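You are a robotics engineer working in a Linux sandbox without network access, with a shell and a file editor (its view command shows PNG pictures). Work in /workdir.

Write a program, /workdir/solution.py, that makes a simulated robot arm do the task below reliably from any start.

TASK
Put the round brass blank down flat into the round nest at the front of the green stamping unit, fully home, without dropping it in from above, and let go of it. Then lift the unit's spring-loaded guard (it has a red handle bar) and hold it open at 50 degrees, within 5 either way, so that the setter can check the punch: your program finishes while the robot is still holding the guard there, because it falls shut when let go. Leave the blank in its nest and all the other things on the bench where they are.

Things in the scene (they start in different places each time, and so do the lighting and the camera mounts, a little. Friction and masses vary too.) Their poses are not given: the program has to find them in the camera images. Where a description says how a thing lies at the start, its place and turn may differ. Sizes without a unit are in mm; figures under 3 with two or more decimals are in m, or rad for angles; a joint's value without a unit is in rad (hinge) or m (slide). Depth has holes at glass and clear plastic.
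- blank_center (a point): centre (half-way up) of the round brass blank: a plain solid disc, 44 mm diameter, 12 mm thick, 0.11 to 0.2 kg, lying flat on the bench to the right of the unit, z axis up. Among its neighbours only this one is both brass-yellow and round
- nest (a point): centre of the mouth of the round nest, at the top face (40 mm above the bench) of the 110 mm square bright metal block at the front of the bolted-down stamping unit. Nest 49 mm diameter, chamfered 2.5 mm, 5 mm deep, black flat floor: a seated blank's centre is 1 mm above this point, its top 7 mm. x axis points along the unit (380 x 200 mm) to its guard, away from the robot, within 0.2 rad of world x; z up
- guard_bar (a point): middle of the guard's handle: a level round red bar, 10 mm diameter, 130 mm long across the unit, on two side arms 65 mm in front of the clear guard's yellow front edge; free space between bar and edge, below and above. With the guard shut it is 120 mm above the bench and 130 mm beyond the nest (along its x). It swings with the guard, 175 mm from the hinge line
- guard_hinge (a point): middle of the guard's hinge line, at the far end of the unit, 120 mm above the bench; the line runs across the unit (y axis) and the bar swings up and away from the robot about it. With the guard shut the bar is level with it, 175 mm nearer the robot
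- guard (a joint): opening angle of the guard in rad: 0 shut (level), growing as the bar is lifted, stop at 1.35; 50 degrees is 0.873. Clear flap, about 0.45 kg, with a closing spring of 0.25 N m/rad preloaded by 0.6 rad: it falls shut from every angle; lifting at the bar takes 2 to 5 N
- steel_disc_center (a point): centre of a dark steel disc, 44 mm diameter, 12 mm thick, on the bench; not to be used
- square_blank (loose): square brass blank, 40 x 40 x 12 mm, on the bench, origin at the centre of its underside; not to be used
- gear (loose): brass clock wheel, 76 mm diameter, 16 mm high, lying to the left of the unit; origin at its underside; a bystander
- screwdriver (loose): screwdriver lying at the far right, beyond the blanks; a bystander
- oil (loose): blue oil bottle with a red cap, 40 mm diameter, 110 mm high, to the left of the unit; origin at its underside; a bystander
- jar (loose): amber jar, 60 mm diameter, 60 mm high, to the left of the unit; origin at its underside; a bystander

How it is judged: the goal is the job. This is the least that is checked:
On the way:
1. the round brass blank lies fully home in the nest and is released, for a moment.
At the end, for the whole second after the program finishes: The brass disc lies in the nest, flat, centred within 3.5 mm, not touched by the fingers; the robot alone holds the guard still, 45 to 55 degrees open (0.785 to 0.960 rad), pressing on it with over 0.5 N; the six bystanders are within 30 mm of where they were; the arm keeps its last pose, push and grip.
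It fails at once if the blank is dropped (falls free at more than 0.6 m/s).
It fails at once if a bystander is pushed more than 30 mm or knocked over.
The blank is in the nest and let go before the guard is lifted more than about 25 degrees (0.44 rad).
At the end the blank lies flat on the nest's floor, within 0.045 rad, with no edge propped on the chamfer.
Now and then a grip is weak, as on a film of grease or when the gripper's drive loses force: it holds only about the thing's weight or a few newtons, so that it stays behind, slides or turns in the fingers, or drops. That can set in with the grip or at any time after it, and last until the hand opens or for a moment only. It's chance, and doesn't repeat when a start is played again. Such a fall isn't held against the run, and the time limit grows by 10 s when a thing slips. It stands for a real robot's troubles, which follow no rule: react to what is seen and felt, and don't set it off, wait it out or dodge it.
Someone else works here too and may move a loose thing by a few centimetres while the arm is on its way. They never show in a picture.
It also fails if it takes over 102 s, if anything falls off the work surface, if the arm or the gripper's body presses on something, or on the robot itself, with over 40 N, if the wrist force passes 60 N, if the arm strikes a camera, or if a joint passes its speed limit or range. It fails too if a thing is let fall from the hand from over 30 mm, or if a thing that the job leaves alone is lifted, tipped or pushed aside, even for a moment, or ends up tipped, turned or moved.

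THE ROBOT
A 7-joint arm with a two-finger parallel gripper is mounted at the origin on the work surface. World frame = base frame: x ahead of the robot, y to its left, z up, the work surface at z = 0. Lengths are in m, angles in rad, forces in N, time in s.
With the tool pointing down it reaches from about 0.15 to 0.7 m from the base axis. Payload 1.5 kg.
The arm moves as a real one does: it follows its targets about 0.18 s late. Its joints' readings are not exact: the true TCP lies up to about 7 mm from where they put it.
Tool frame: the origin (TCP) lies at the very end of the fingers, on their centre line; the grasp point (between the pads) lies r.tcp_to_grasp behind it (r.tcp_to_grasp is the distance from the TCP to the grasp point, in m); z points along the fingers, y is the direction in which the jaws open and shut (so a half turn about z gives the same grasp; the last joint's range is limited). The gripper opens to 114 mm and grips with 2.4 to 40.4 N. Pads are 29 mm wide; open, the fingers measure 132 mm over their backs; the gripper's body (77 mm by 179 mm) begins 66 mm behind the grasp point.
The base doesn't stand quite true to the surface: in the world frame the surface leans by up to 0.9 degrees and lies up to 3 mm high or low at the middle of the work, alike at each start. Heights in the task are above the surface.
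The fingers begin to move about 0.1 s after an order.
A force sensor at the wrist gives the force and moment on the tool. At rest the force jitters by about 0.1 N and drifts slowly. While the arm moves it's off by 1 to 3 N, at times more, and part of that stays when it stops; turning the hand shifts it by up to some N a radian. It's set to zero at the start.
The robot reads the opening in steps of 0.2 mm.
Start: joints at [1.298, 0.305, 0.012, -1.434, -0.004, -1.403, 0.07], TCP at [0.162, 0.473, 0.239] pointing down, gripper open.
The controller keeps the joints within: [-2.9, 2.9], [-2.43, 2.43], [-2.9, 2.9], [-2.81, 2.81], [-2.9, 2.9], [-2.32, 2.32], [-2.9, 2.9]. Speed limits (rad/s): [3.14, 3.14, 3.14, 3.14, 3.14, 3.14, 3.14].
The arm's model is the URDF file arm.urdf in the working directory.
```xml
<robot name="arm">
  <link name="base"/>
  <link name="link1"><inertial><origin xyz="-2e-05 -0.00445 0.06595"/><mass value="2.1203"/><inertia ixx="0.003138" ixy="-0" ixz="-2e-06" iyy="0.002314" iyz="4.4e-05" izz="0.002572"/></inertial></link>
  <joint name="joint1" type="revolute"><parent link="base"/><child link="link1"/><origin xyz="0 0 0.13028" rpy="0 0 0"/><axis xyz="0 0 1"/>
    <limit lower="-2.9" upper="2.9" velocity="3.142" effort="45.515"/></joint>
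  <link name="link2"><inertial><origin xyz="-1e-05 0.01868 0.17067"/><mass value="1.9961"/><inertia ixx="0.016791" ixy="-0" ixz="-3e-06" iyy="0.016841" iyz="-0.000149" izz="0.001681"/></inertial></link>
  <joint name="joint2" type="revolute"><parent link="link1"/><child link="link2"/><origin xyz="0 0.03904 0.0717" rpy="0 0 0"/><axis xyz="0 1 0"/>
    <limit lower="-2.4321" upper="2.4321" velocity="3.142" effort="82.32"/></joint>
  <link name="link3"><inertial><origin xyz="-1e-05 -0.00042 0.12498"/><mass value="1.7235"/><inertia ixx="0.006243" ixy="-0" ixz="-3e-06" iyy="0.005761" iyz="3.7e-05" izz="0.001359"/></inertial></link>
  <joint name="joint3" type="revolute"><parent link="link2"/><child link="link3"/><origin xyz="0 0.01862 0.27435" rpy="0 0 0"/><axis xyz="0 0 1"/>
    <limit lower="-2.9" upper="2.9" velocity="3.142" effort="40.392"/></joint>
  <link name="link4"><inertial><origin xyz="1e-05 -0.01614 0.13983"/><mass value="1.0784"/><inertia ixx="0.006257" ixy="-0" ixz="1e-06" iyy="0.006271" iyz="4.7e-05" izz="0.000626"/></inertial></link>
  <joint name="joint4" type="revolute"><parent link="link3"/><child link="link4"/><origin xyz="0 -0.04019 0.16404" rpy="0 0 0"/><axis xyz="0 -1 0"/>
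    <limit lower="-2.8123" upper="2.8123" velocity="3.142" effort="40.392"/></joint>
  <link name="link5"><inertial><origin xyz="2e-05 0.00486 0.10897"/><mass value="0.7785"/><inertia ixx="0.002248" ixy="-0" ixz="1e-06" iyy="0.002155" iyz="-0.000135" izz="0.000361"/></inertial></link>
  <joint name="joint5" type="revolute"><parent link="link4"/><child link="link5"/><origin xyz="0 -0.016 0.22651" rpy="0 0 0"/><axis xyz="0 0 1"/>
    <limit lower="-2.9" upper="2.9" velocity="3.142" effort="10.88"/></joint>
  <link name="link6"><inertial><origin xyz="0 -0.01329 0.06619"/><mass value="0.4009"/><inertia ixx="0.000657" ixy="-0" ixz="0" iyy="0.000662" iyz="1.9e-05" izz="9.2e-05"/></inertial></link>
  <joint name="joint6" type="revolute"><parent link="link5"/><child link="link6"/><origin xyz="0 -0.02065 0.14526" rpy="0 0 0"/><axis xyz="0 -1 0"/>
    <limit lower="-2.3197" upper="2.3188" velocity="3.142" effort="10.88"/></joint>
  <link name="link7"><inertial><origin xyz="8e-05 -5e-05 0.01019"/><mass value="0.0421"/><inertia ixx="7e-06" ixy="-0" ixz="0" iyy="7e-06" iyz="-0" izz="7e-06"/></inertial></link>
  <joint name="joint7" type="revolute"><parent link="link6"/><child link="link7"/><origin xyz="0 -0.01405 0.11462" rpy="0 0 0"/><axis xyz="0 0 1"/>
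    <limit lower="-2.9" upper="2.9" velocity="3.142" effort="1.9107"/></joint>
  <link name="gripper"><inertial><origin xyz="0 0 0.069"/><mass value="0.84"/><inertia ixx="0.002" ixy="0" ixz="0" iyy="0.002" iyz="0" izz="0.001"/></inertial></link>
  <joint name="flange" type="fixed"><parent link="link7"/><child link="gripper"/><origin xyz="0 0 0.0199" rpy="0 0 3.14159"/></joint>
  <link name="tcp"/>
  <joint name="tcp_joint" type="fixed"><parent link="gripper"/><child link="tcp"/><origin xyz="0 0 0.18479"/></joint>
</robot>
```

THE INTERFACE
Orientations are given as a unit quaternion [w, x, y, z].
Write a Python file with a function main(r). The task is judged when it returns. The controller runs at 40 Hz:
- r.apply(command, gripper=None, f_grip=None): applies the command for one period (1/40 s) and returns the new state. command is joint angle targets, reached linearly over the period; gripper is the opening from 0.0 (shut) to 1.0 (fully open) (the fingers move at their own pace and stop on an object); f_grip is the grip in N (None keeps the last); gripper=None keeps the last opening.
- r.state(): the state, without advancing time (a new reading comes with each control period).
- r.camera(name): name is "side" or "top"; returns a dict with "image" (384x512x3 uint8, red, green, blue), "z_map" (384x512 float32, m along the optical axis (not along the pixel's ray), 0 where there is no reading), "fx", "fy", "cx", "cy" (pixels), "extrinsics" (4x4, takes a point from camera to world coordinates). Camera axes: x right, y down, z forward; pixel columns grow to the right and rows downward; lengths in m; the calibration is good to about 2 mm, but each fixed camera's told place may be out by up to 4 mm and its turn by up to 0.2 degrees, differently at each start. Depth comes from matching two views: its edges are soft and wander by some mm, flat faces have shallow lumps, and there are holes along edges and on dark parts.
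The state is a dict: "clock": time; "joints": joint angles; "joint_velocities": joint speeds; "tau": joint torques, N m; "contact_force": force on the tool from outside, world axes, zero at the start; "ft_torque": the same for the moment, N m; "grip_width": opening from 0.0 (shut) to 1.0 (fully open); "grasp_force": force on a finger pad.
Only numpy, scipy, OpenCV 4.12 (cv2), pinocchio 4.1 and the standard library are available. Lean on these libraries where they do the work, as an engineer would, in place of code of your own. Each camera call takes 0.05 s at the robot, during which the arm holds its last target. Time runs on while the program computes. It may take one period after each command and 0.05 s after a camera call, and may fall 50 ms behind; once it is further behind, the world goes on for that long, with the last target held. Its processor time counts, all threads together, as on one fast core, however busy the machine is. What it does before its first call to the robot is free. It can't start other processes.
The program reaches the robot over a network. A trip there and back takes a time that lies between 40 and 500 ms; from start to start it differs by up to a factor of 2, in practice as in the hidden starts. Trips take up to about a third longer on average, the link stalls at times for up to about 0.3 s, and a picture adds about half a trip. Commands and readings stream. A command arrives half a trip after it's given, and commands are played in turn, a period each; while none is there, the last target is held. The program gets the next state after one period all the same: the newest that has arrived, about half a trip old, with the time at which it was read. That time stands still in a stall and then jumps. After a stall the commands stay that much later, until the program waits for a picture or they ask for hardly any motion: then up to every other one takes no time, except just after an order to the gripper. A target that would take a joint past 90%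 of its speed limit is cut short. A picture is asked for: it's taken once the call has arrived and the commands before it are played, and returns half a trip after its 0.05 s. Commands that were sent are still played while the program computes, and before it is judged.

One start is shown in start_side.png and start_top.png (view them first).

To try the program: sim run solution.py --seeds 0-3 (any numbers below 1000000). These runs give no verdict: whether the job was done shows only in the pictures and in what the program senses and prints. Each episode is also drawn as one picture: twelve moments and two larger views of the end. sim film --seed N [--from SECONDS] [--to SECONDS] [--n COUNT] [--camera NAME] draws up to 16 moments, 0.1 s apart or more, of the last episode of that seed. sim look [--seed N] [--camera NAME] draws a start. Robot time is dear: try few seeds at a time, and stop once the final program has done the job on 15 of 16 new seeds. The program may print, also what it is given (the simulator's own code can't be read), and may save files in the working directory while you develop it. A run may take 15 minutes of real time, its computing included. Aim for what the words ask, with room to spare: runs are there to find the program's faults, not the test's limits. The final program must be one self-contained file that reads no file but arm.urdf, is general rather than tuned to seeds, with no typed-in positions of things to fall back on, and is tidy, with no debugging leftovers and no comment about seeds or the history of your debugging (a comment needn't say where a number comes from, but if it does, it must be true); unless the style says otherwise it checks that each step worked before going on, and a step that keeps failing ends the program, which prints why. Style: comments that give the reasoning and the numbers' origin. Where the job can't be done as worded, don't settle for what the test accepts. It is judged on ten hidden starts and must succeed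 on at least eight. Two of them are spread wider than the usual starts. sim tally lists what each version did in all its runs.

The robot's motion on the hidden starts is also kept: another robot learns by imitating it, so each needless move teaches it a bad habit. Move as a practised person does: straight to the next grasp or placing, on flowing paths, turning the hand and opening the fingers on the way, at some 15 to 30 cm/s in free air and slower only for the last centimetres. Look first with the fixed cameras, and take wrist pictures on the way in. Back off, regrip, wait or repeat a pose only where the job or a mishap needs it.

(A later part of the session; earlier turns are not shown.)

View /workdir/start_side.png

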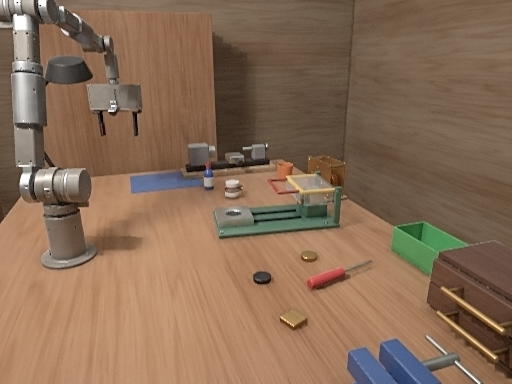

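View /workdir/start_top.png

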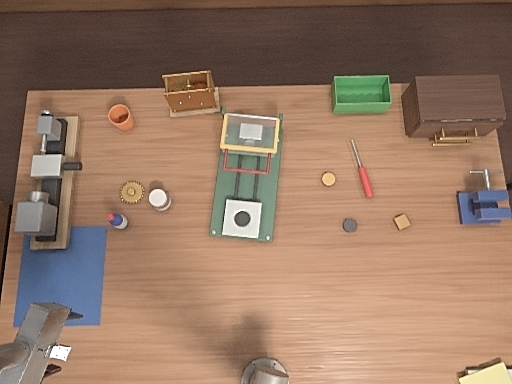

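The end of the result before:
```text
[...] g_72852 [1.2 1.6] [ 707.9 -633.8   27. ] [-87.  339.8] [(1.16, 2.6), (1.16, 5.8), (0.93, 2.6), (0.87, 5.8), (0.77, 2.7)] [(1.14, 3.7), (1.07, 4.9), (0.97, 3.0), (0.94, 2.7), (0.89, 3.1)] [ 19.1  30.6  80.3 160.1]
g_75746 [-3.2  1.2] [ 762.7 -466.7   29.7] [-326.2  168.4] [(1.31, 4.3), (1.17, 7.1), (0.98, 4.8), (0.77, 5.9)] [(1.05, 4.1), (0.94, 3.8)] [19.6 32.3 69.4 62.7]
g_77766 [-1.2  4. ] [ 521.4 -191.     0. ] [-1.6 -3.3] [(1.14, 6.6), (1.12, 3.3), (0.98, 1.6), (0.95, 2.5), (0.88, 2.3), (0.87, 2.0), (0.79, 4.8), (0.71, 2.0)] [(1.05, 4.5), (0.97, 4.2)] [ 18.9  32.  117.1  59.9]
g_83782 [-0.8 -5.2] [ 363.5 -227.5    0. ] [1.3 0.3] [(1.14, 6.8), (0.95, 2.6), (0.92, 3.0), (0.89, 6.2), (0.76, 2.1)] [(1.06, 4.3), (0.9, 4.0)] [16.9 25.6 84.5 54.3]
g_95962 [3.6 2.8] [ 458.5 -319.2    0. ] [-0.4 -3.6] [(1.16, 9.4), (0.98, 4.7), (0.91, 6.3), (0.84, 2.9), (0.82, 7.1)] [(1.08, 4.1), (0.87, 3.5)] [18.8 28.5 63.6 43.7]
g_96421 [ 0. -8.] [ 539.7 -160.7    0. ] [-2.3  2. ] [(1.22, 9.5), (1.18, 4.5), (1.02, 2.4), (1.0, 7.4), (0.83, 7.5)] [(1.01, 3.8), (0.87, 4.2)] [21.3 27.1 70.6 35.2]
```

```bash
cd /workdir; cat > dev/t2.py <<'E'
import sys,glob,pickle,time;sys.path.insert(0,'.');from solution import *
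import solution
np.set_printoptions(precision=1,suppress=True,linewidth=200)
ims=[];R=[]
for f in sorted(glob.glob('data/g*.pkl')):
    d=pickle.load(open(f,'rb'));t=View(d['top'][0]);s=View(d['side'][0]);u=find_unit(t);us=unit_from_side(s,u)
    find_blank(t,u,True);b=max([x for x in DEBUG[-1] if x[1]>5],key=lambda x:x[0])[2]
    # steel
    P=t.points;m=t.valid&(P[...,2]>.007)&(P[...,2]<.018)&(P[...,1]<-.12)&(P[...,1]>-.55)&(P[...,0]<.68)&(P[...,0]>.25)&(t.image[...,2]>.85*t.image[...,1])&(t.image[...,0]<1.25*t.image[...,1])&(t.image[...,0]>t.image[...,1])
    Q=P[m];c=Q[cKDTree(Q).query_ball_point(Q,.022,return_length=True).argmax()]*[1,1,0];st=Pose(c+t.align(disc_outline(t,Pose(c,np.eye(3))),.008)[0],np.eye(3))
    out=[]
    for o in(b,st):
        p=Pose(o.pos+us.pos-u.pos,o.rot);sh,sc=s.align(disc_outline(s,p),.01);p=Pose(p.pos+sh,p.rot)
        # depth-based
        dd=[]
        for v,c in((t,o.pos),(s,p.pos)):
            Q=v.points[v.valid];Q=Q[(np.linalg.norm(Q[:,:2]-c[:2],axis=1)<.032)&(Q[:,2]>.007)];dd.append(Q.mean(0)-c)
        out+=[sh[:2],dd[1]]
        uv=s.project(p.pos+.006*Z).astype(int);im=cv2.resize(s.image[uv[1]-12:uv[1]+13,uv[0]-16:uv[0]+17,::-1],None,fx=7,fy=7,interpolation=cv2.INTER_CUBIC)
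        for q in s.project(disc_outline(s,p)).reshape(-1,2)[::2]:
            x,y=((q-uv+[16,12]+.5)*7).astype(int);im[y,x]=(0,255,0)
        ims.append(im)
    print(f[5:12],*[o*1e3 for o in out],(out[0]-out[2])*1e3,np.linalg.norm(b.pos-st.pos).round(2));R.append(np.r_[out[0],out[2],out[0]-out[2],out[1],out[3]])
print(np.mean(R,0)*1e3,np.std(R,0)*1e3)
cv2.imwrite('pics/a.png',np.vstack([np.hstack(ims[i:i+8]) for i in range(0,40,8)]))
E
python3 dev/t2.py
```

View /workdir/pics/a.png

```text
g0_894. [-1.2 -0.8] [ 0.6  0.3 11.1] [ 2.4 -4. ] [-0.1  0.8 10. ] [-3.6  3.2] 0.08
g1_896. [-2.4 -0.8] [ 1.   0.2 10.6] [-0.4 -0.4] [ 1.3 -1.6 10.5] [-2.  -0.4] 0.31
g2_895. [-2.4  2. ] [ 0.6  0.  10.4] [0.4 3.6] [-0.4 -1.  10.8] [-2.8 -1.6] 0.24
g3_898. [-1.2 -0.8] [-0.6 -2.4 10.4] [ 3.2 -2.8] [-0.1 -0.6 10.5] [-4.4  2. ] 0.19
g_05530 [-0.8  3.6] [ 1.1 -1.4 11.3] [0.8 2.8] [-0.8 -1.1 10.9] [-1.6  0.8] 0.19
g_06823 [-0.8 -6.4] [-0.2  0.1 11.2] [ 3.2 -7.2] [-0.5 -1.4 11.5] [-4.   0.8] 0.2
g_10234 [-1.6  0. ] [ 0.8  1.3 11.1] [-1.6 -1.2] [ 0.2 -0.8 10.7] [0.  1.2] 0.18
g_14074 [-0.4 -0.4] [ 1.3 -0.9 11.2] [ 0.4 -2.4] [-1.1  1.5 10.9] [-0.8  2. ] 0.16
g_17109 [-0.8 -1.2] [-0.2  0.  10.8] [-0.4 -6.8] [ 0.5 -0.4 10.6] [-0.4  5.6] 0.15
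g_34455 [ 1.2 -3.6] [-0.  -2.8 11.7] [-0.4 -5.6] [-0.1 -0.7 11. ] [1.6 2. ] 0.21
g_45904 [ 1.6 -2.4] [-0.6  0.1 11. ] [ 2.  -2.8] [ 0.3  0.  11.3] [-0.4  0.4] 0.1
g_48532 [ 2.  -2.4] [ 0.8  0.8 11.1] [ 4.  -2.8] [ 0.1 -0.3 10.9] [-2.   0.4] 0.18
g_51509 [-1.2  1.6] [-0.4 -2.3 12.3] [0.4 0.8] [ 0.  -3.1 11.2] [-1.6  0.8] 0.15
g_64455 [ 0.  -2.8] [ 0.5 -0.8 11.7] [ 2.8 -5.2] [-0.8 -0.6 10.8] [-2.8  2.4] 0.08
g_72852 [-0.4 -0.4] [ 1.8  0.3 10.7] [2.4 0.8] [-0.1 -1.2 11. ] [-2.8 -1.2] 0.17
g_75746 [-0.4 -0.4] [-0.3  0.7 11. ] [ 2.4 -1.2] [ 0.3 -0.1 11.3] [-2.8  0.8] 0.22
g_77766 [-1.6 -3.2] [ 1.   2.1 10.8] [ 0.4 -3.2] [ 0.3 -0.9  9.2] [-2.  0.] 0.11
g_83782 [1.2 0.4] [ 0.7  0.1 11.7] [-1.2  1.6] [-0.7 -0.4 11.4] [ 2.4 -1.2] 0.22
g_95962 [-0.4 -3.6] [-0.5  0.3 10.8] [ 0.4 -4.4] [ 1.1 -0.8 11.6] [-0.8  0.8] 0.09
g_96421 [-2.4  2. ] [-1.9  0.9 10.5] [1.6 1.2] [-0.2  0.1 10.9] [-4.   0.8] 0.22
[-0.6 -1.   1.1 -2.  -1.7  1.   0.3 -0.2 11.1 -0.  -0.6 10.9] [1.3 2.3 1.6 3.  1.8 1.6 0.8 1.2 0.5 0.6 0.9 0.5]
```

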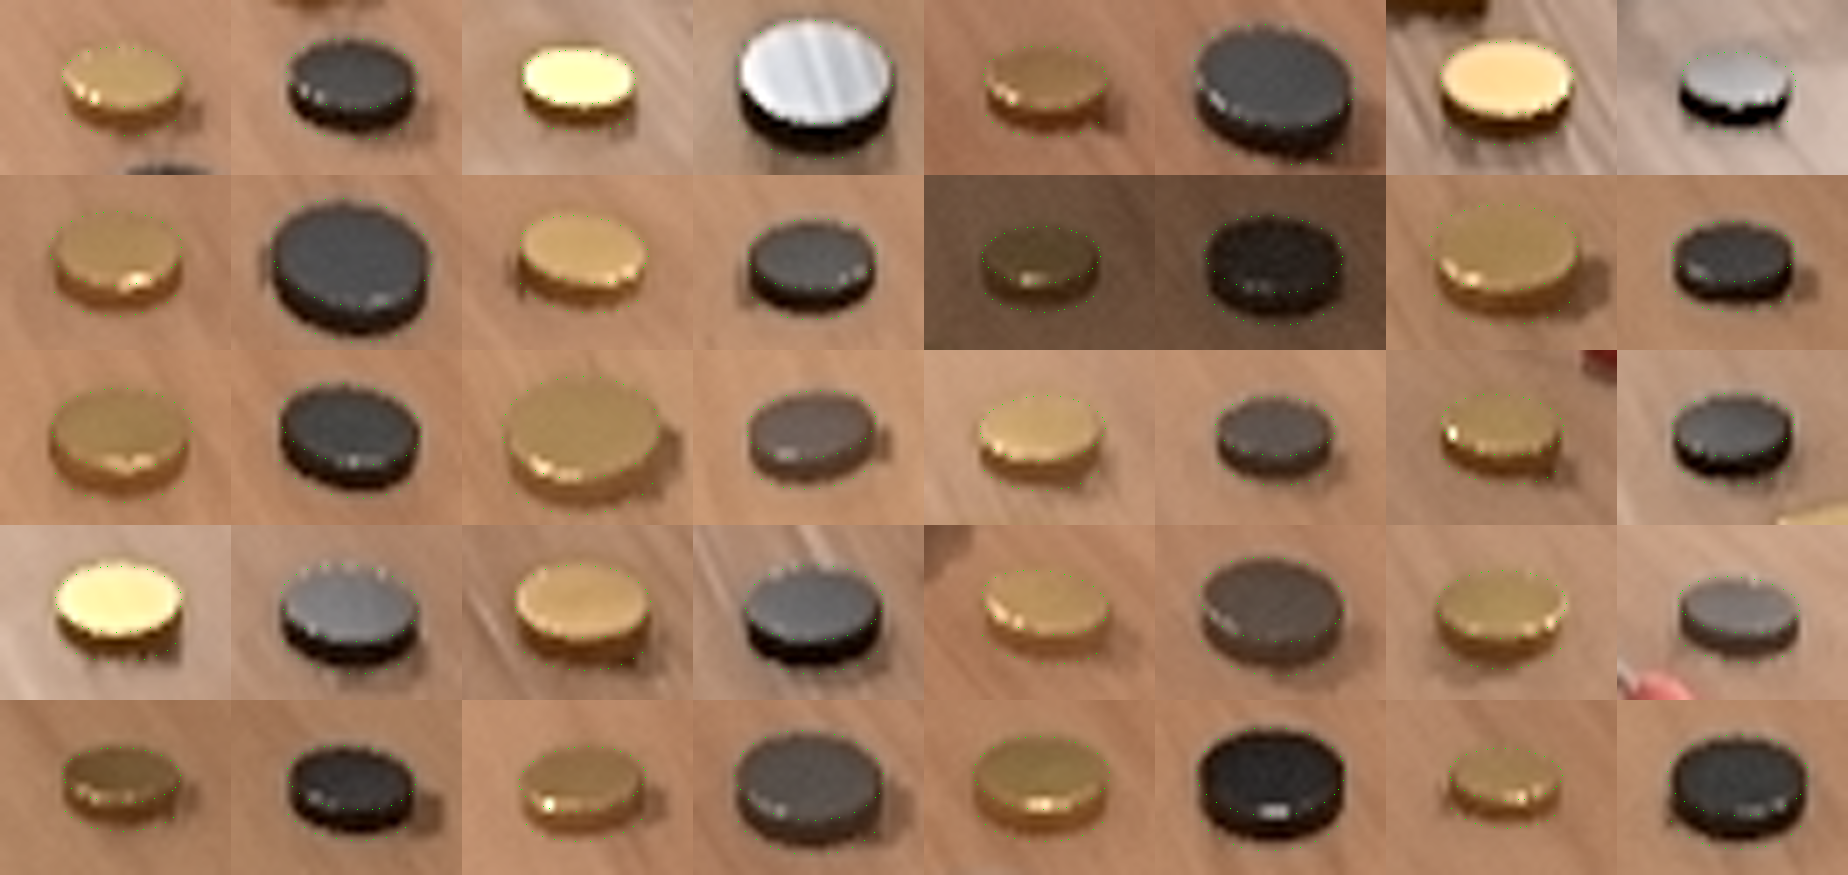

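```bash
cd /workdir; python3 - <<'E'
s=open('solution.py').read()
a=s.index('def brass_patches');b=s.index('def resting_pose')
s=s[:a]+'''def brass_patches(view, unit, ceiling):
    """Points of each blank-sized brass surface below `ceiling`, on the unit or to the right of it."""
    x, y, z = np.moveaxis(view.points, -1, 0)
    mask = view.valid & (z > 0.006) & (z < ceiling) & (x > 0.15) & (x < 0.78) & (y > -0.65)
    mask = cv2.morphologyEx((mask & is_brass(view.image)).astype(np.uint8), cv2.MORPH_OPEN, np.ones((3, 3)))
    points = view.points[mask > 0]
    points = points[to_local(unit, points)[:, 1] < PLATE[1, 1]]
    crowd = cKDTree(points).query_ball_point(points, BLANK_RADIUS, return_length=True)
    while len(crowd) and crowd.max() >= 30:     # a blank covers some 100 to 200 pixels
        seed = crowd.argmax()
        centre = points[seed]
        for _ in range(3):
            distance = np.linalg.norm(points - centre, axis=1) / BLANK_RADIUS
            patch = points[distance < 1.3]
            centre = patch.mean(axis=0)
        crowd[distance < 1.6] = crowd[seed] = 0
        # A blank's top spreads 11 mm (sd) both ways and then ends; a wooden wall is thin or goes on.
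        broad = np.linalg.eigvalsh(np.cov(patch[:, :2].T))[0] > 0.007 ** 2
        if broad and (distance < 1.6).sum() < 1.2 * len(patch):
            yield patch


'''+s[b:]
a=s.index('def find_blank');b=s.index('def hand_error')
s=s[:a]+'''def fit_disc(view, pose, reach=0.008):
    shift, score = view.align(disc_outline(view, pose), reach)
    return Pose(pose.pos + shift, pose.rot), score


def find_blank(top, unit):
    """From above: the round blank's pose, and the places of the other brass things near it."""
    poses, roundness = [], []
    for patch in brass_patches(top, unit, ceiling=0.065):
        pose, as_disc = fit_disc(top, resting_pose(patch))
        squares = (square_outline(top, Pose(pose.pos, pose.rot @ turn(a * Z)))
                   for a in np.radians(np.arange(0, 90, 7.5)))
        as_square = max(top.align(square, 0.003, steps=(0.001,))[1] for square in squares)
        poses.append(pose)
        roundness.append(as_disc / as_square)
    if max(roundness, default=0.0) < 1.0:   # the disc scores about 1.15, the square about 0.85
        raise Mishap("no round brass blank is to be seen")
    blank = poses.pop(int(np.argmax(roundness)))
    return blank, [pose.pos for pose in poses]


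def guard_angle(side, unit):
    angles = np.radians(np.arange(0, 77, 0.5))
    return angles[side.contrast(to_bench(unit, [guard_outline(a) for a in angles])).argmax()]


def grasp_yaw(blank, obstacles, wanted):
    """The jaws' heading nearest to `wanted` that keeps fingers and gripper body off the neighbours."""
    obstacles = obstacles[np.linalg.norm((obstacles - blank.pos)[:, :2], axis=1) < 0.13]
    local = to_local(blank, obstacles)
    beside = (local[:, 2] > GRIP_HEIGHT - 0.001) & (np.linalg.norm(local[:, :2], axis=1) > BLANK_RADIUS + 0.008)
    tall = local[:, 2] > BODY_START - 0.010
    # The last joint stands at about azimuth - yaw - 90 degrees, and ends at -2.9.
    yaws = np.arange(-1.9, yaw_of(blank.pos) + 1.15, 0.05)
    room = []
    for yaw in yaws:
        flat = abs((obstacles - blank.pos) @ hand_rotation(yaw, blank.rot[:, 2]))[:, :2]
        finger = abs(flat[beside] - [0, (BLANK_OPENING + FINGER_THICK) / 2]) - [PAD_HALF, FINGER_THICK / 2]
        gaps = np.linalg.norm(np.maximum(np.vstack([finger, flat[tall] - BODY_CLEAR]), 0), axis=1)
        room.append(np.sort(np.append(gaps, np.ones(3)))[2])    # two stray points don't make a thing
    room = np.array(room)
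    enough = yaws[room >= min(0.012, 0.9 * room.max())]
    return enough[abs(enough - wanted).argmin()], room.max()


'''+s[b:]
a=s.index('def handle_outline');b=s.index('# ---------------------------------------------------------------- seeing')
s=s[:a]+'''def bar_outline():
    """The shut guard's handle bar from above, in the unit's frame."""
    middle = HINGE - GUARD_ARM * X
    return np.array([edge(middle + s * X - BAR_HALF * Y, middle + s * X + BAR_HALF * Y)
                     for s in (-BAR_RADIUS, BAR_RADIUS)])


def guard_outline(angle):
    """From the right, in the unit's frame: the handle's near arm and the frame's near side."""
    edges = []
    for z in (-0.004, 0.004):
        edges.append(edge([-GUARD_ARM, -BAR_HALF, z], [-FRAME[0], -BAR_HALF, z]))
        edges.append(edge([-FRAME[0], -FRAME[1], z], [-0.02, -FRAME[1], z]))
    return to_bench(Pose(HINGE, turn(angle * Y)), edges)


'''+s[b:]
s=s.replace("handle_outline(0.0)[::3]","bar_outline()").replace("import os\n","")
s=s.replace("HOUSING = np","FRAME = (0.110, 0.085)                                                  # guard's length and half width\nHOUSING = np")
s+='''

# ---------------------------------------------------------------- moving

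def rounded(points, radius):
    """A polyline with its corners replaced by parabolas that begin up to `radius` before them."""
    points = np.array(points)
    points = points[np.r_[True, np.linalg.norm(np.diff(points, axis=0), axis=1) > 1e-5]]
    path, t = [points[:1]], np.linspace(0, 1, 16)[:, None]
    for i in range(1, len(points) - 1):
        ends = []
        for j in (i - 1, i + 1):
            leg = points[j] - points[i]
            share = 1.0 if j in (0, len(points) - 1) else 0.5   # an inner leg serves two corners
            ends.append(points[i] + leg * min(share, radius / np.linalg.norm(leg)))
        path.append((1 - t) ** 2 * ends[0] + 2 * t * (1 - t) * points[i] + t ** 2 * ends[1])
    return np.vstack(path + [points[-1:]])


def timed(path, speed, slow):
    """A position for each period along a path, and the share of the way done by then.
    `slow` is (length, speed) of a slower last stretch."""
    along = np.r_[0, np.cumsum(np.linalg.norm(np.diff(path, axis=0), axis=1))]
    length = max(along[-1], 1e-6)
    s = np.linspace(0, length, 401)
    middle = (s[1:] + s[:-1]) / 2
    limit = np.minimum(2 * ACCELERATION * np.minimum(middle, length - middle),
                       slow[1] ** 2 + 2 * ACCELERATION * np.maximum(length - slow[0] - middle, 0))
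    t = np.r_[0, np.cumsum(np.diff(s) / np.minimum(np.sqrt(limit), speed))]
    s = np.interp(np.arange(-3, t[-1] / PERIOD + 5) * PERIOD, t, s)
    s = np.convolve(s, np.ones(5) / 5, "valid")     # takes the jerk out of the speed changes
    return np.column_stack([np.interp(s, along, c) for c in path.T]), np.clip(s / length, 0, 1)


class Arm:
    """Cartesian moves of the TCP in the bench frame, corrected by the hand's measured error."""

    def __init__(self, robot):
        self.model = pin.buildModelFromUrdf("arm.urdf")
        self.data, self.tcp = self.model.createData(), self.model.getFrameId("tcp")
        self.robot, self.states = robot, deque([robot.state()], maxlen=8)
        self.command = np.array(self.states[-1]["joints"])
        self.base, self.error = Pose(np.zeros(3), np.eye(3)), np.zeros(3)
        self.order = {}

    def kinematics(self, joints):
        pin.framesForwardKinematics(self.model, self.data, np.asarray(joints))
        frame = self.data.oMf[self.tcp]
        return Pose(to_bench(self.base, frame.translation) + self.error, self.base.rot @ frame.rotation)

    @property
    def target(self):
        return self.kinematics(self.command)

    @property
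    def hand(self):
        return self.kinematics(self.states[-1]["joints"])

    @property
    def opening(self):
        return self.states[-1]["grip_width"] * JAW_TRAVEL

    def mean(self, key, count=8):
        return np.mean([state[key] for state in list(self.states)[-count:]], axis=0)

    def jaws(self, opening, force=None):
        """Order the fingers, with the next command."""
        self.order = {"gripper": opening / JAW_TRAVEL, "f_grip": force}

    def tick(self):
        self.states.append(self.robot.apply(self.command.copy(), **self.order))
        self.order = {}

    def step(self, pose):
        """One period towards a nearby pose. The spare joint keeps the elbow up (joint 3 near zero)."""
        for posture in (0.05, 0.0, 0.0):
            now = self.target
            miss = np.r_[(pose.pos - now.pos) @ self.base.rot, pin.log3(pose.rot @ now.rot.T) @ self.base.rot]
            jac = pin.computeFrameJacobian(self.model, self.data, self.command, self.tcp, pin.LOCAL_WORLD_ALIGNED)
            pull = -posture * self.command * (np.arange(7) == 2)
            change = pull + jac.T @ np.linalg.solve(jac @ jac.T + 1e-5 * np.eye(6), miss - jac @ pull)
            self.command = np.clip(self.command + change,
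                                   self.model.lowerPositionLimit + 0.03, self.model.upperPositionLimit - 0.03)
        if np.linalg.norm(self.target.pos - pose.pos) > 0.003:
            raise GiveUp("the arm cannot reach %s" % pose.pos.round(3))
        self.tick()

    def follow(self, points, rot=None, speed=SPEED, slow=(0.0, 0.0), radius=0.05, until=None):
        """One flowing move through `points`, turning to `rot` on the way.
        Breaks off and returns True as soon as `until()` holds."""
        start = self.target
        turning = Slerp([0, 1], Rotation.from_matrix([start.rot, start.rot if rot is None else rot]))
        path = rounded([start.pos, *points], radius)
        length = np.linalg.norm(np.diff(path, axis=0), axis=1).sum()
        speed = min(speed, max(length, 0.001) * TURN_RATE / max(turning.rotvecs.max(), -turning.rotvecs.min(), 1e-6))
        positions, share = timed(path, speed, slow)
        share = np.minimum(share / 0.85, 1)     # the turn is done before the last stretch
        for pos, rotation in zip(positions, turning(share ** 2 * (3 - 2 * share)).as_matrix()):
            self.step(Pose(pos, rotation))
            if until and until():
                return True
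        return False

    def wait(self, seconds, until=None):
        for _ in range(round(seconds / PERIOD)):
            self.tick()
            if until and until():
                return True
        return False

    def picture(self, name):
        shot = self.robot.camera(name)
        self.states.append(self.robot.state())      # as old as the picture, within a period or two
        return shot


# ---------------------------------------------------------------- the job

class Job:
    """Everything is kept in the side camera's bench frame, because the hand is measured there."""

    def __init__(self, robot):
        self.arm = Arm(robot)
        shots = [self.arm.picture(name) for name in ("top", "side")]
        self.top, self.side = View(shots[0]), View(shots[1])
        self.arm.base = levelling((self.top.plane + self.side.plane) / 2)
        self.top_unit = find_unit(self.top)
        self.unit = unit_from_side(self.side, self.top_unit)
        self.top_to_side = self.unit.pos - self.top_unit.pos
        self.heading = yaw_of(self.unit.rot[:, 0])
        self.blank, self.other_brass = None, []

    # Looking

    def look(self):
        self.side = View(self.arm.picture("side"), self.side.plane)

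    def measure_hand(self):
        self.arm.wait(0.3)      # the arm trails its targets, and must have come to rest
        self.look()
        self.arm.error = self.arm.error + hand_error(self.side, self.arm.hand, self.arm.opening)

    def survey(self):
        """Tell the blank from its neighbours, in the last picture from above."""
        blank, others = find_blank(self.top, self.top_unit)
        self.blank = Pose(blank.pos + self.top_to_side, blank.rot)
        self.other_brass = [place + self.top_to_side for place in others]

    def search_from_above(self):
        """The arm hides its own work from the top camera, so draw it up and in for the picture."""
        here = self.arm.target.pos
        tucked = 0.22 * unit_vector(here * [1, 1, 0]) + (HIGH + 0.02) * Z
        if np.linalg.norm(here - tucked) > 0.02:
            self.arm.follow([[*here[:2], max(here[2], HIGH)], tucked], hand_rotation(self.heading))
            self.arm.wait(0.2)
        self.top = View(self.arm.picture("top"), self.top.plane)
        self.survey()

    def track_blank(self):
        """The blank in the last side picture, or None. Round and square look alike from there, so
        it is the brass patch at the blank's place, or else the only one that is new."""
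        if self.blank.pos[2] > 0.002:       # off the bench: its height and lean are known from above
            pose, _ = fit_disc(self.side, self.blank)
            return pose if self.sees_blank(pose) else None
        places = [patch.mean(axis=0) for patch in brass_patches(self.side, self.unit, ceiling=0.030)]
        same = [p for p in places if near(p, self.blank.pos)]
        new = [p for p in places if not any(near(p, other) for other in self.other_brass)]
        if same:
            self.other_brass = [p for p in places if p is not same[0]] or self.other_brass
        elif len(new) != 1 or len(places) != len(self.other_brass) + 1 or new[0][2] > BLANK_HEIGHT + 0.002:
            return None
        place = (same or new)[0] * [1, 1, 0]
        fitted, _ = fit_disc(self.side, Pose(place, np.eye(3)), 0.006)
        return Pose((2 * fitted.pos + place) / 3, np.eye(3))    # depth and edges err independently

    def sees_blank(self, pose):
        """Whether the side picture shows brass, at the right distance, where a blank's top would be."""
        face = to_bench(pose, arcs(0.011, BLANK_HEIGHT, count=3).reshape(-1, 3))
        colour = np.median(self.side.colour(self.side.project(face)), axis=0)
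        gaps = self.side.depth_error(face)
        return is_brass(colour) and (len(gaps) == 0 or abs(np.median(gaps)) < 0.009)

    def blank_is_seated(self):
        """Seated, it is within 2.5 mm of the middle. On the rim it is both off centre and 5 mm
        higher, which from the side looks like 12 mm more."""
        home = Pose(self.unit.pos + NEST_FLOOR * Z, np.eye(3))
        seen, _ = fit_disc(self.side, home, 0.014)
        return np.linalg.norm(seen.pos - home.pos) < 0.006 and self.sees_blank(seen)

    def jaw_rotation(self, view, shift=0.0):
        """The hand's rotation for taking the blank, clear of what `view` shows round it."""
        low = view.points[view.valid & (view.points[..., 2] > 0.005)]
        if view is self.side:   # the hand is in this picture: take only what is below the fingertips
            tall = self.top.points[self.top.valid & (abs(self.top.points[..., 2] - 0.11) < 0.05)]
            low = np.vstack([low[low[:, 2] < self.blank.pos[2] + 0.7 * LOOK_HEIGHT], tall + self.top_to_side])
        yaw, room = grasp_yaw(self.blank, low + shift, self.heading)
        if room < 0.002:
            raise Mishap("there is no room for the fingers beside the blank")
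        return hand_rotation(yaw, self.blank.rot[:, 2])

    # Ways

    def round_guard(self, start, goal):
        """A waypoint, if one is needed, that keeps a low move to or from the nest off the handle."""
        line = to_local(self.unit, np.linspace(start, goal, 50))
        if not np.any((line[:, 0] > 0.075) & (abs(line[:, 1]) < 0.125)):
            return []
        return [to_bench(self.unit, [0.060, -0.130, CARRY_HEIGHT])]

    def go_over_blank(self, rot):
        here, goal = self.arm.target.pos, self.blank.pos + LOOK_HEIGHT * self.blank.rot[:, 2]
        self.arm.jaws(BLANK_OPENING)
        if here[2] > HIGH - 0.01:       # stay over the guard and the bottle until nearly there
            back = (here - goal) * [1, 1, 0]
            corner = goal + back * min(1.0, 0.04 / max(np.linalg.norm(back), 1e-6))
            self.arm.follow([[*corner[:2], HIGH], goal], rot, radius=0.12)
        else:
            level = max(here[2], goal[2])
            way = self.round_guard(here, goal) if np.linalg.norm((goal - here)[:2]) > 0.08 else []
            self.arm.follow([[*here[:2], level], *way, [*goal[:2], level], goal], rot)

    # The blank

    def pick(self):
        """Take the blank; returns where the middle of its underside then is, in the tool frame."""
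        arm = self.arm
        rot = self.jaw_rotation(self.top, self.top_to_side) if arm.target.pos[2] > HIGH - 0.01 else arm.target.rot
        for _ in range(TRIES):      # once, unless someone has moved it meanwhile
            self.go_over_blank(rot)
            self.measure_hand()
            expected, self.blank = self.blank, self.track_blank()
            if self.blank is None:
                raise Mishap("the blank is not where it was")
            rot = self.jaw_rotation(self.side)
            if near(expected.pos, self.blank.pos):
                break
            print("the blank has moved: going after it")
        else:
            raise Mishap("the blank keeps moving")

        up, rest = self.blank.rot[:, 2], arm.mean("contact_force")
        def blocked():
            return (arm.mean("contact_force", 3) - rest) @ up > 6.0     # twice the error while moving

        def grasped():
            return arm.mean("grasp_force", 3) > 0.8 * BLANK_GRIP or arm.opening < 0.030

        # Lined up and turned before the fingertips come level with the neighbours.
        way = [self.blank.pos + 0.028 * up, self.blank.pos + GRIP_HEIGHT * up]
        if arm.follow(way, rot, speed=0.15, slow=(0.010, 0.04), radius=0.012, until=blocked) or arm.wait(0.15, blocked):
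            raise Mishap("a finger came down on something")
        arm.jaws(0.0, BLANK_GRIP)
        arm.wait(1.2, grasped)
        if not self.holds_blank():
            raise Mishap("the fingers closed to %.1f mm, not on the blank" % (1000 * arm.opening))
        # The jaws have centred it; along the pads and in height it stays as it lay.
        return to_local(arm.hand, self.blank.pos) * [1, 0, 1]

    def holds_blank(self):
        return abs(self.arm.opening - 2 * BLANK_RADIUS) < 0.004

    def carry(self, in_hand):
        """Bring the blank 10 mm over the nest; returns the TCP's place for the seated blank."""
        arm, rot = self.arm, hand_rotation(self.heading)
        here, home = arm.target.pos, self.unit.pos + NEST_FLOOR * Z - rot @ in_hand
        level = max(CARRY_HEIGHT, here[2] + 0.025)
        way = [[*here[:2], level], *self.round_guard(here, home), [*home[:2], level], home + 0.015 * Z]
        if not arm.follow(way, rot, until=lambda: not self.holds_blank()):
            self.measure_hand()
        if not self.holds_blank():
            raise Mishap("the blank slipped out of the fingers")
        return home

    def seat(self, home):
        """Lower the blank until the nest's floor carries it. The chamfer ends 2.5 mm above the floor,
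        so a touch higher than that is the chamfer or the rim: step away from it and go on."""
        arm, aim, press = self.arm, home.copy(), 0.002      # the arm gives about 4 N a millimetre
        rest_force, rest_moment = arm.mean("contact_force"), arm.mean("ft_torque")

        def height():
            return arm.hand.pos[2] - home[2]

        def touching():
            return arm.mean("contact_force", 2)[2] - rest_force[2] > 2.0 and height() < 0.011

        def felt():
            return touching() or not self.holds_blank()

        for _ in range(6):
            over = [*aim[:2], min(arm.target.pos[2], home[2] + 0.008)]
            way = [over, aim - press * Z]
            if not arm.follow(way, speed=0.05, slow=(0.007 + press, 0.012), radius=0.002, until=felt):
                arm.wait(0.9, felt)
            if not self.holds_blank():
                raise Mishap("the blank slipped out of the fingers")
            if not touching():
                press += 0.002
            elif height() < 0.0018:
                return
            else:
                touch = arm.hand.pos[2]
                arm.follow([[*aim[:2], touch - 0.002]])
                arm.wait(0.6)
                force, moment = arm.mean("contact_force") - rest_force, arm.mean("ft_torque") - rest_moment
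                # The blank is pushed towards the middle, and borne on the side away from it.
                moment -= np.cross(-(SENSOR_TO_TCP + GRIP_HEIGHT) * Z, force)
                inwards = (force + np.cross(moment, Z) / BLANK_RADIUS) * [1, 1, 0]
                step = 0.002 if touch - home[2] < 0.004 else 0.0035     # chamfer, rim
                print("touched %.1f mm too high: stepping aside" % (1000 * (touch - home[2])))
                arm.follow([[*aim[:2], touch + 0.001]])
                aim += step * unit_vector(inwards)
                arm.follow([[*aim[:2], touch + 0.001]])
                arm.wait(0.8, lambda: not touching())
        print("the floor was not felt: letting go, to look")

    def release(self):
        self.arm.wait(0.1)
        self.arm.jaws(BLANK_OPENING)
        if not self.arm.wait(1.5, lambda: self.arm.opening > 2 * BLANK_RADIUS + 0.002):
            raise GiveUp("the fingers do not open")

    def recover_blank(self):
        """Open the hand, lift it clear, and find the blank again: from the side if it lies on the bench."""
        arm, here = self.arm, self.arm.target.pos
        arm.jaws(BLANK_OPENING)
        if self.blank is not None and self.blank.pos[2] < 0.002:
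            clear = LOOK_HEIGHT + (BLOCK_TOP if to_local(self.unit, here)[1] > -0.14 and here[2] < 0.07 else 0.0)
            if here[2] < clear:
                arm.wait(0.2)
                arm.follow([[*here[:2], clear]])
            arm.wait(0.3)       # for a fallen blank to come to rest
            self.look()
            self.blank = self.track_blank()
            if self.blank is not None:
                return
        self.blank = None
        arm.wait(0.2)
        self.search_from_above()

    # The guard

    def bar_grasp(self, angle):
        """The hand's pose with the bar 16 mm up the pads. It is the same turn at every angle: the
        round bar turns between the pads, and more and more of its load rests on the near one."""
        rot = turn(-BAR_TILT * self.unit.rot[:, 1]) @ hand_rotation(self.heading)
        return Pose(bar_position(self.unit, angle) + 0.016 * rot[:, 2], rot)

    def holds_bar(self):
        return abs(self.arm.opening - 2 * BAR_RADIUS) < 0.005

    def swing(self, start, stop, until=None):
        way = [self.bar_grasp(a).pos for a in np.linspace(start, stop, 12)[1:]]
        return self.arm.follow(way, speed=0.16, until=until)

    def reach_bar(self):
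        """Up out of the nest and in one arc over the bar, narrowing the fingers once they are clear."""
        arm, grasp = self.arm, self.bar_grasp(0.0)
        here, rest = arm.target.pos, arm.mean("contact_force")
        entry = grasp.pos - 0.060 * grasp.rot[:, 2]

        def watch():
            if arm.target.pos[2] > BLOCK_TOP + 0.06:
                arm.jaws(BAR_OPENING)
            return arm.hand.pos[2] > BLOCK_TOP + 0.03 and np.linalg.norm(arm.mean("contact_force", 3) - rest) > 20.0

        if arm.follow([[*here[:2], entry[2]], entry, grasp.pos], grasp.rot, slow=(0.015, 0.06), until=watch):
            raise GiveUp("the hand met something on its way to the guard's bar")

    def grip_bar(self):
        """Close on the bar. The picture taken meanwhile shows the nest, with the hand out of the way."""
        arm = self.arm
        arm.jaws(0.0, BAR_GRIP)
        arm.tick()
        self.look()
        arm.wait(1.0, lambda: arm.states[-1]["grasp_force"] > 0.7 * BAR_GRIP and arm.opening < 0.015)

    def leave_bar(self):
        self.arm.jaws(BAR_OPENING)
        self.arm.wait(0.3)
        hand = self.arm.target
        self.arm.follow([hand.pos - 0.07 * hand.rot[:, 2]])

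    def lift_guard(self):
        """Swing the gripped bar up, and check by picture and by grip that it stays there."""
        arm, angle, aim = self.arm, 0.0, GUARD_GOAL

        def lost():
            return not self.holds_bar()

        for _ in range(3):
            if lost() or self.swing(angle, aim, lost) or arm.wait(0.3, lost):
                break
            self.look()
            seen = guard_angle(self.side, self.unit)
            if arm.wait(0.1, lost) or abs(seen - GUARD_GOAL) > np.radians(12):
                break
            if abs(seen - GUARD_GOAL) < np.radians(3):
                return seen
            angle, aim = aim, aim + GUARD_GOAL - seen
        raise Mishap("the bar is not held (fingers %.1f mm apart)" % (1000 * arm.opening))

    def regrip_bar(self):
        """Back down the same arc, which sets the guard down if it is still on a finger, and grip anew."""
        arm = self.arm
        if arm.opening < BAR_RADIUS:    # empty, and they must come down either side of the bar
            arm.jaws(BAR_OPENING)
            arm.wait(0.3)
        bar = to_local(self.unit, arm.target.pos - self.bar_grasp(0.0).pos + bar_position(self.unit, 0.0)) - HINGE
        self.swing(np.arctan2(bar[2], -bar[0]), 0.0)
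        arm.jaws(BAR_OPENING)
        arm.wait(1.2, lambda: arm.opening > 0.6 * BAR_OPENING)
        self.grip_bar()

    # All of it

    def load_blank(self):
        """Ends with the blank seen in the nest and the fingers on the bar."""
        for attempt in range(TRIES + 1):
            try:
                if attempt == 0:
                    self.survey()
                else:
                    self.recover_blank()
                if np.linalg.norm(self.blank.pos - self.unit.pos - NEST_FLOOR * Z) > 0.003:
                    self.seat(self.carry(self.pick()))
                    self.release()
                self.blank = None
                self.reach_bar()
                self.grip_bar()
                if self.blank_is_seated():
                    return
                self.leave_bar()
                raise Mishap("the blank is not seen in the nest")
            except Mishap as mishap:
                print("mishap:", mishap)
        raise GiveUp("the blank could not be seated")

    def open_guard(self):
        for attempt in range(TRIES):
            try:
                if attempt > 0:
                    self.regrip_bar()
                return self.lift_guard()
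            except Mishap as mishap:
                print("mishap:", mishap)
        raise GiveUp("the guard could not be held open")


def main(r):
    try:
        job = Job(r)
        job.load_blank()
        angle = job.open_guard()
        print("done: blank in the nest, guard held at %.1f degrees" % np.degrees(angle))
    except GiveUp as reason:
        print("stopped:", reason)
'''
s=s.replace("from collections import namedtuple","from collections import deque, namedtuple")
s=s.replace("SPEED, ACCELERATION = 0.28, 0.8\n","HIGH = 0.180                # fingertips above everything on the bench, the shut guard included\nSPEED, ACCELERATION, TURN_RATE = 0.28, 0.8, 0.9\n")
s=s.replace("BODY_START = 0.0775 ","SENSOR_TO_TCP = 0.185                       # the wrist sensor is at the flange (arm.urdf)\nBODY_START = 0.0775 ")
s=s.replace("def hand_rotation",'''def near(a, b):
    """Whether two places are the same one, give or take the cameras' disagreement."""
    return np.linalg.norm((a - b)[:2]) < 0.014


def hand_rotation''')
open('solution.py','w').write(s)
E
cat > dev/rec.py <<'E'
import sys,pickle,os,numpy as np
sys.path.insert(0,'/workdir');sys.dont_write_bytecode=True
import solution as S
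np.set_printoptions(precision=1,suppress=True,linewidth=200)
class Rec:
    def __init__(s,r):s.r=r;s.log=[];s.pics=[];s.marks=[];s.job=None;s.tcp_to_grasp=r.tcp_to_grasp
    def state(s):return s.r.state()
    def apply(s,q,**k):
        st=s.r.apply(q,**k);s.log.append((q,k,st));return st
    def camera(s,n):
        c=s.r.camera(n);s.pics.append((n,c,s.r.state(),len(s.log)));return c
def run(r,main=S.main):
    R=Rec(r)
    def wrap(cls,name,show=None):
        f=getattr(cls,name)
        def g(*a,**k):
            if cls is S.Job:R.job=a[0]
            R.marks.append((name,len(R.log)));o=f(*a,**k)
            if show:print('%5.1f'%r.state()['clock'],name,*show(a[0],o))
            return o
        setattr(cls,name,g)
    J=S.Job
    wrap(J,'survey',lambda j,o:(j.blank.pos*1e3,'unit',j.unit.pos*1e3,round(j.heading,2),len(j.other_brass)))
    wrap(J,'measure_hand',lambda j,o:(j.arm.error*1e3,))
    wrap(J,'pick',lambda j,o:(o*1e3,'yaw',round(S.yaw_of(j.arm.hand.rot[:,1]),2),'w',round(j.arm.opening*1e3,1),'F',round(j.arm.states[-1]['grasp_force'],1)))
    def carry(j,o):j._home=o;return()
    wrap(J,'carry');f=J.carry
    def c(j,i):j._home=f(j,i);return j._home
    J.carry=c
    wrap(J,'seat',lambda j,o:((j.arm.hand.pos-j._home)*1e3,))
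    wrap(J,'blank_is_seated',lambda j,o:(o,(S.fit_disc(j.side,S.Pose(j.unit.pos+S.NEST_FLOOR*S.Z,np.eye(3)),.014)[0].pos-j.unit.pos)[:2]*1e3,'F',j.arm.mean('contact_force',3),'w',round(j.arm.opening*1e3,1)))
    wrap(J,'lift_guard',lambda j,o:('F',j.arm.mean('contact_force',3),'w',round(j.arm.opening*1e3,1),round(j.arm.states[-1]['grasp_force'],1)))
    for n in('release','reach_bar','grip_bar','recover_blank','regrip_bar'):wrap(J,n)
    try:main(R)
    finally:
        k='%05d'%int(abs(R.pics[0][1]['extrinsics'][0,3])*1e7%1e5);print('rec',k);j=R.job
        pickle.dump(dict(log=R.log,pics=R.pics,marks=R.marks,extra=getattr(R,'extra',None),base=tuple(j.arm.base),unit=tuple(j.unit)),open('/workdir/data/r_%s.pkl'%k,'wb'))
def main(r):run(r)
E
cat > dev/t1.py <<'E'
import sys,glob,pickle,time;sys.path.insert(0,'.');from solution import *
np.set_printoptions(precision=1,suppress=True,linewidth=200)
class R:
    def __init__(s,d):s.d=d
    def state(s):return dict(joints=np.array([1.298, 0.305, 0.012, -1.434, -0.004, -1.403, 0.07]))
    def camera(s,n):return s.d[n][0]
for f in sorted(glob.glob('data/g*.pkl')):
    d=pickle.load(open(f,'rb'));t0=time.process_time();j=Job(R(d));j.survey();a=j.jaw_rotation(j.top,j.top_to_side);t1=time.process_time();b=j.blank;n=len(j.other_brass);j.blank=j.track_blank();c=j.jaw_rotation(j.side);t2=time.process_time()
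    print(f[5:12],b.pos*1e3,n,len(j.other_brass),(j.blank.pos-b.pos)*1e3,'%.2f %.2f %.2f'%(j.heading,yaw_of(a[:,1]),yaw_of(c[:,1])),np.degrees(guard_angle(j.side,j.unit)),j.blank_is_seated(),np.diff([t0,t1,t2])*1e3)
E
python3 dev/t1.py
```

```text
g0_894. [ 525.2 -243.3    0. ] 1 1 [-0.8 -1.   0. ] -0.19 -0.20 -0.20 0.0 False [75.7 13.5]
g1_896. [ 543.2 -172.4    0. ] 1 1 [-2.5 -1.6  0. ] -0.16 -0.15 -0.15 0.0 False [76.5 14. ]
g2_895. [ 509.  -256.3    0. ] 1 1 [-2.3  2.1  0. ] 0.18 0.25 0.20 0.0 False [71.8 13.7]
g3_898. [ 433.6 -301.7    0. ] 1 1 [-1.4 -1.3  0. ] 0.05 -0.10 0.05 1.5000000000000002 False [87.9 13.8]
g_05530 [ 446.6 -301.5    0. ] 1 1 [-0.8  2.8  0. ] -0.13 -0.15 -0.15 0.5 False [65.  13.2]
g_06823 [ 614.1 -337.6    0. ] 1 1 [-0.8 -6.4  0. ] 0.15 0.15 0.15 0.5 False [62.7 13.5]
g_10234 [ 440.6 -167.8    0. ] 1 2 [-1.1  0.2  0. ] 0.12 0.10 0.10 2.0 False [64.  13.9]
g_14074 [ 436.1 -398.2    0. ] 1 1 [ 0.  -0.7  0. ] -0.16 -1.45 -0.15 2.5 False [64.7 13.5]
g_17109 [ 409.2 -352.8    0. ] 1 1 [-1.1 -1.3  0. ] -0.17 -0.15 -0.15 1.0 False [63.1 13.5]
g_34455 [ 390.7 -459.2    0. ] 1 1 [ 1.4 -4.8  0. ] -0.19 -0.20 -0.20 0.0 False [65.6 14.4]
g_45904 [ 402.  -225.3    0. ] 1 2 [ 1.1 -3.2  0. ] 0.11 -0.50 0.10 0.0 False [64.4 15. ]
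g_48532 [ 590.3 -267.8    0. ] 1 1 [ 2.  -2.2  0. ] -0.07 -1.10 -0.05 0.0 False [62.6 14. ]
g_51509 [ 455.2 -272.7    0. ] 1 2 [-1.5  0.7  0. ] -0.09 -1.35 -0.10 0.0 False [63.  14.7]
g_64455 [ 481.8 -331.7    0. ] 1 1 [ 0.2 -2.9  0. ] -0.05 -0.70 -0.05 0.0 False [63.5 16.2]
g_72852 [ 622.4 -291.9    0. ] 1 5 [ 0.1 -0.4  0. ] -0.11 -0.10 -0.10 2.0 False [84.5 19.9]
g_75746 [ 434.  -296.5    0. ] 1 1 [-0.9 -0.7  0. ] -0.10 -0.10 -0.10 0.0 False [88.4 19.2]
g_77766 [ 520.2 -187.     0. ] 1 1 [-1.5 -2.3  0. ] -0.05 -0.05 -0.05 0.0 False [91.  21.7]
g_83782 [ 362.7 -232.7    0. ] 1 1 [1.3 0.2 0. ] -0.19 0.00 -0.20 0.0 False [68.9 19.6]
g_95962 [ 462.1 -316.4    0. ] 1 1 [-0.7 -3.6  0. ] -0.06 -1.60 -0.05 1.5000000000000002 False [88.8 18.8]
g_96421 [ 539.7 -168.7    0. ] 1 1 [-3.   2.3  0. ] -0.18 -1.40 -0.20 2.0 False [89.5 17.7]
```

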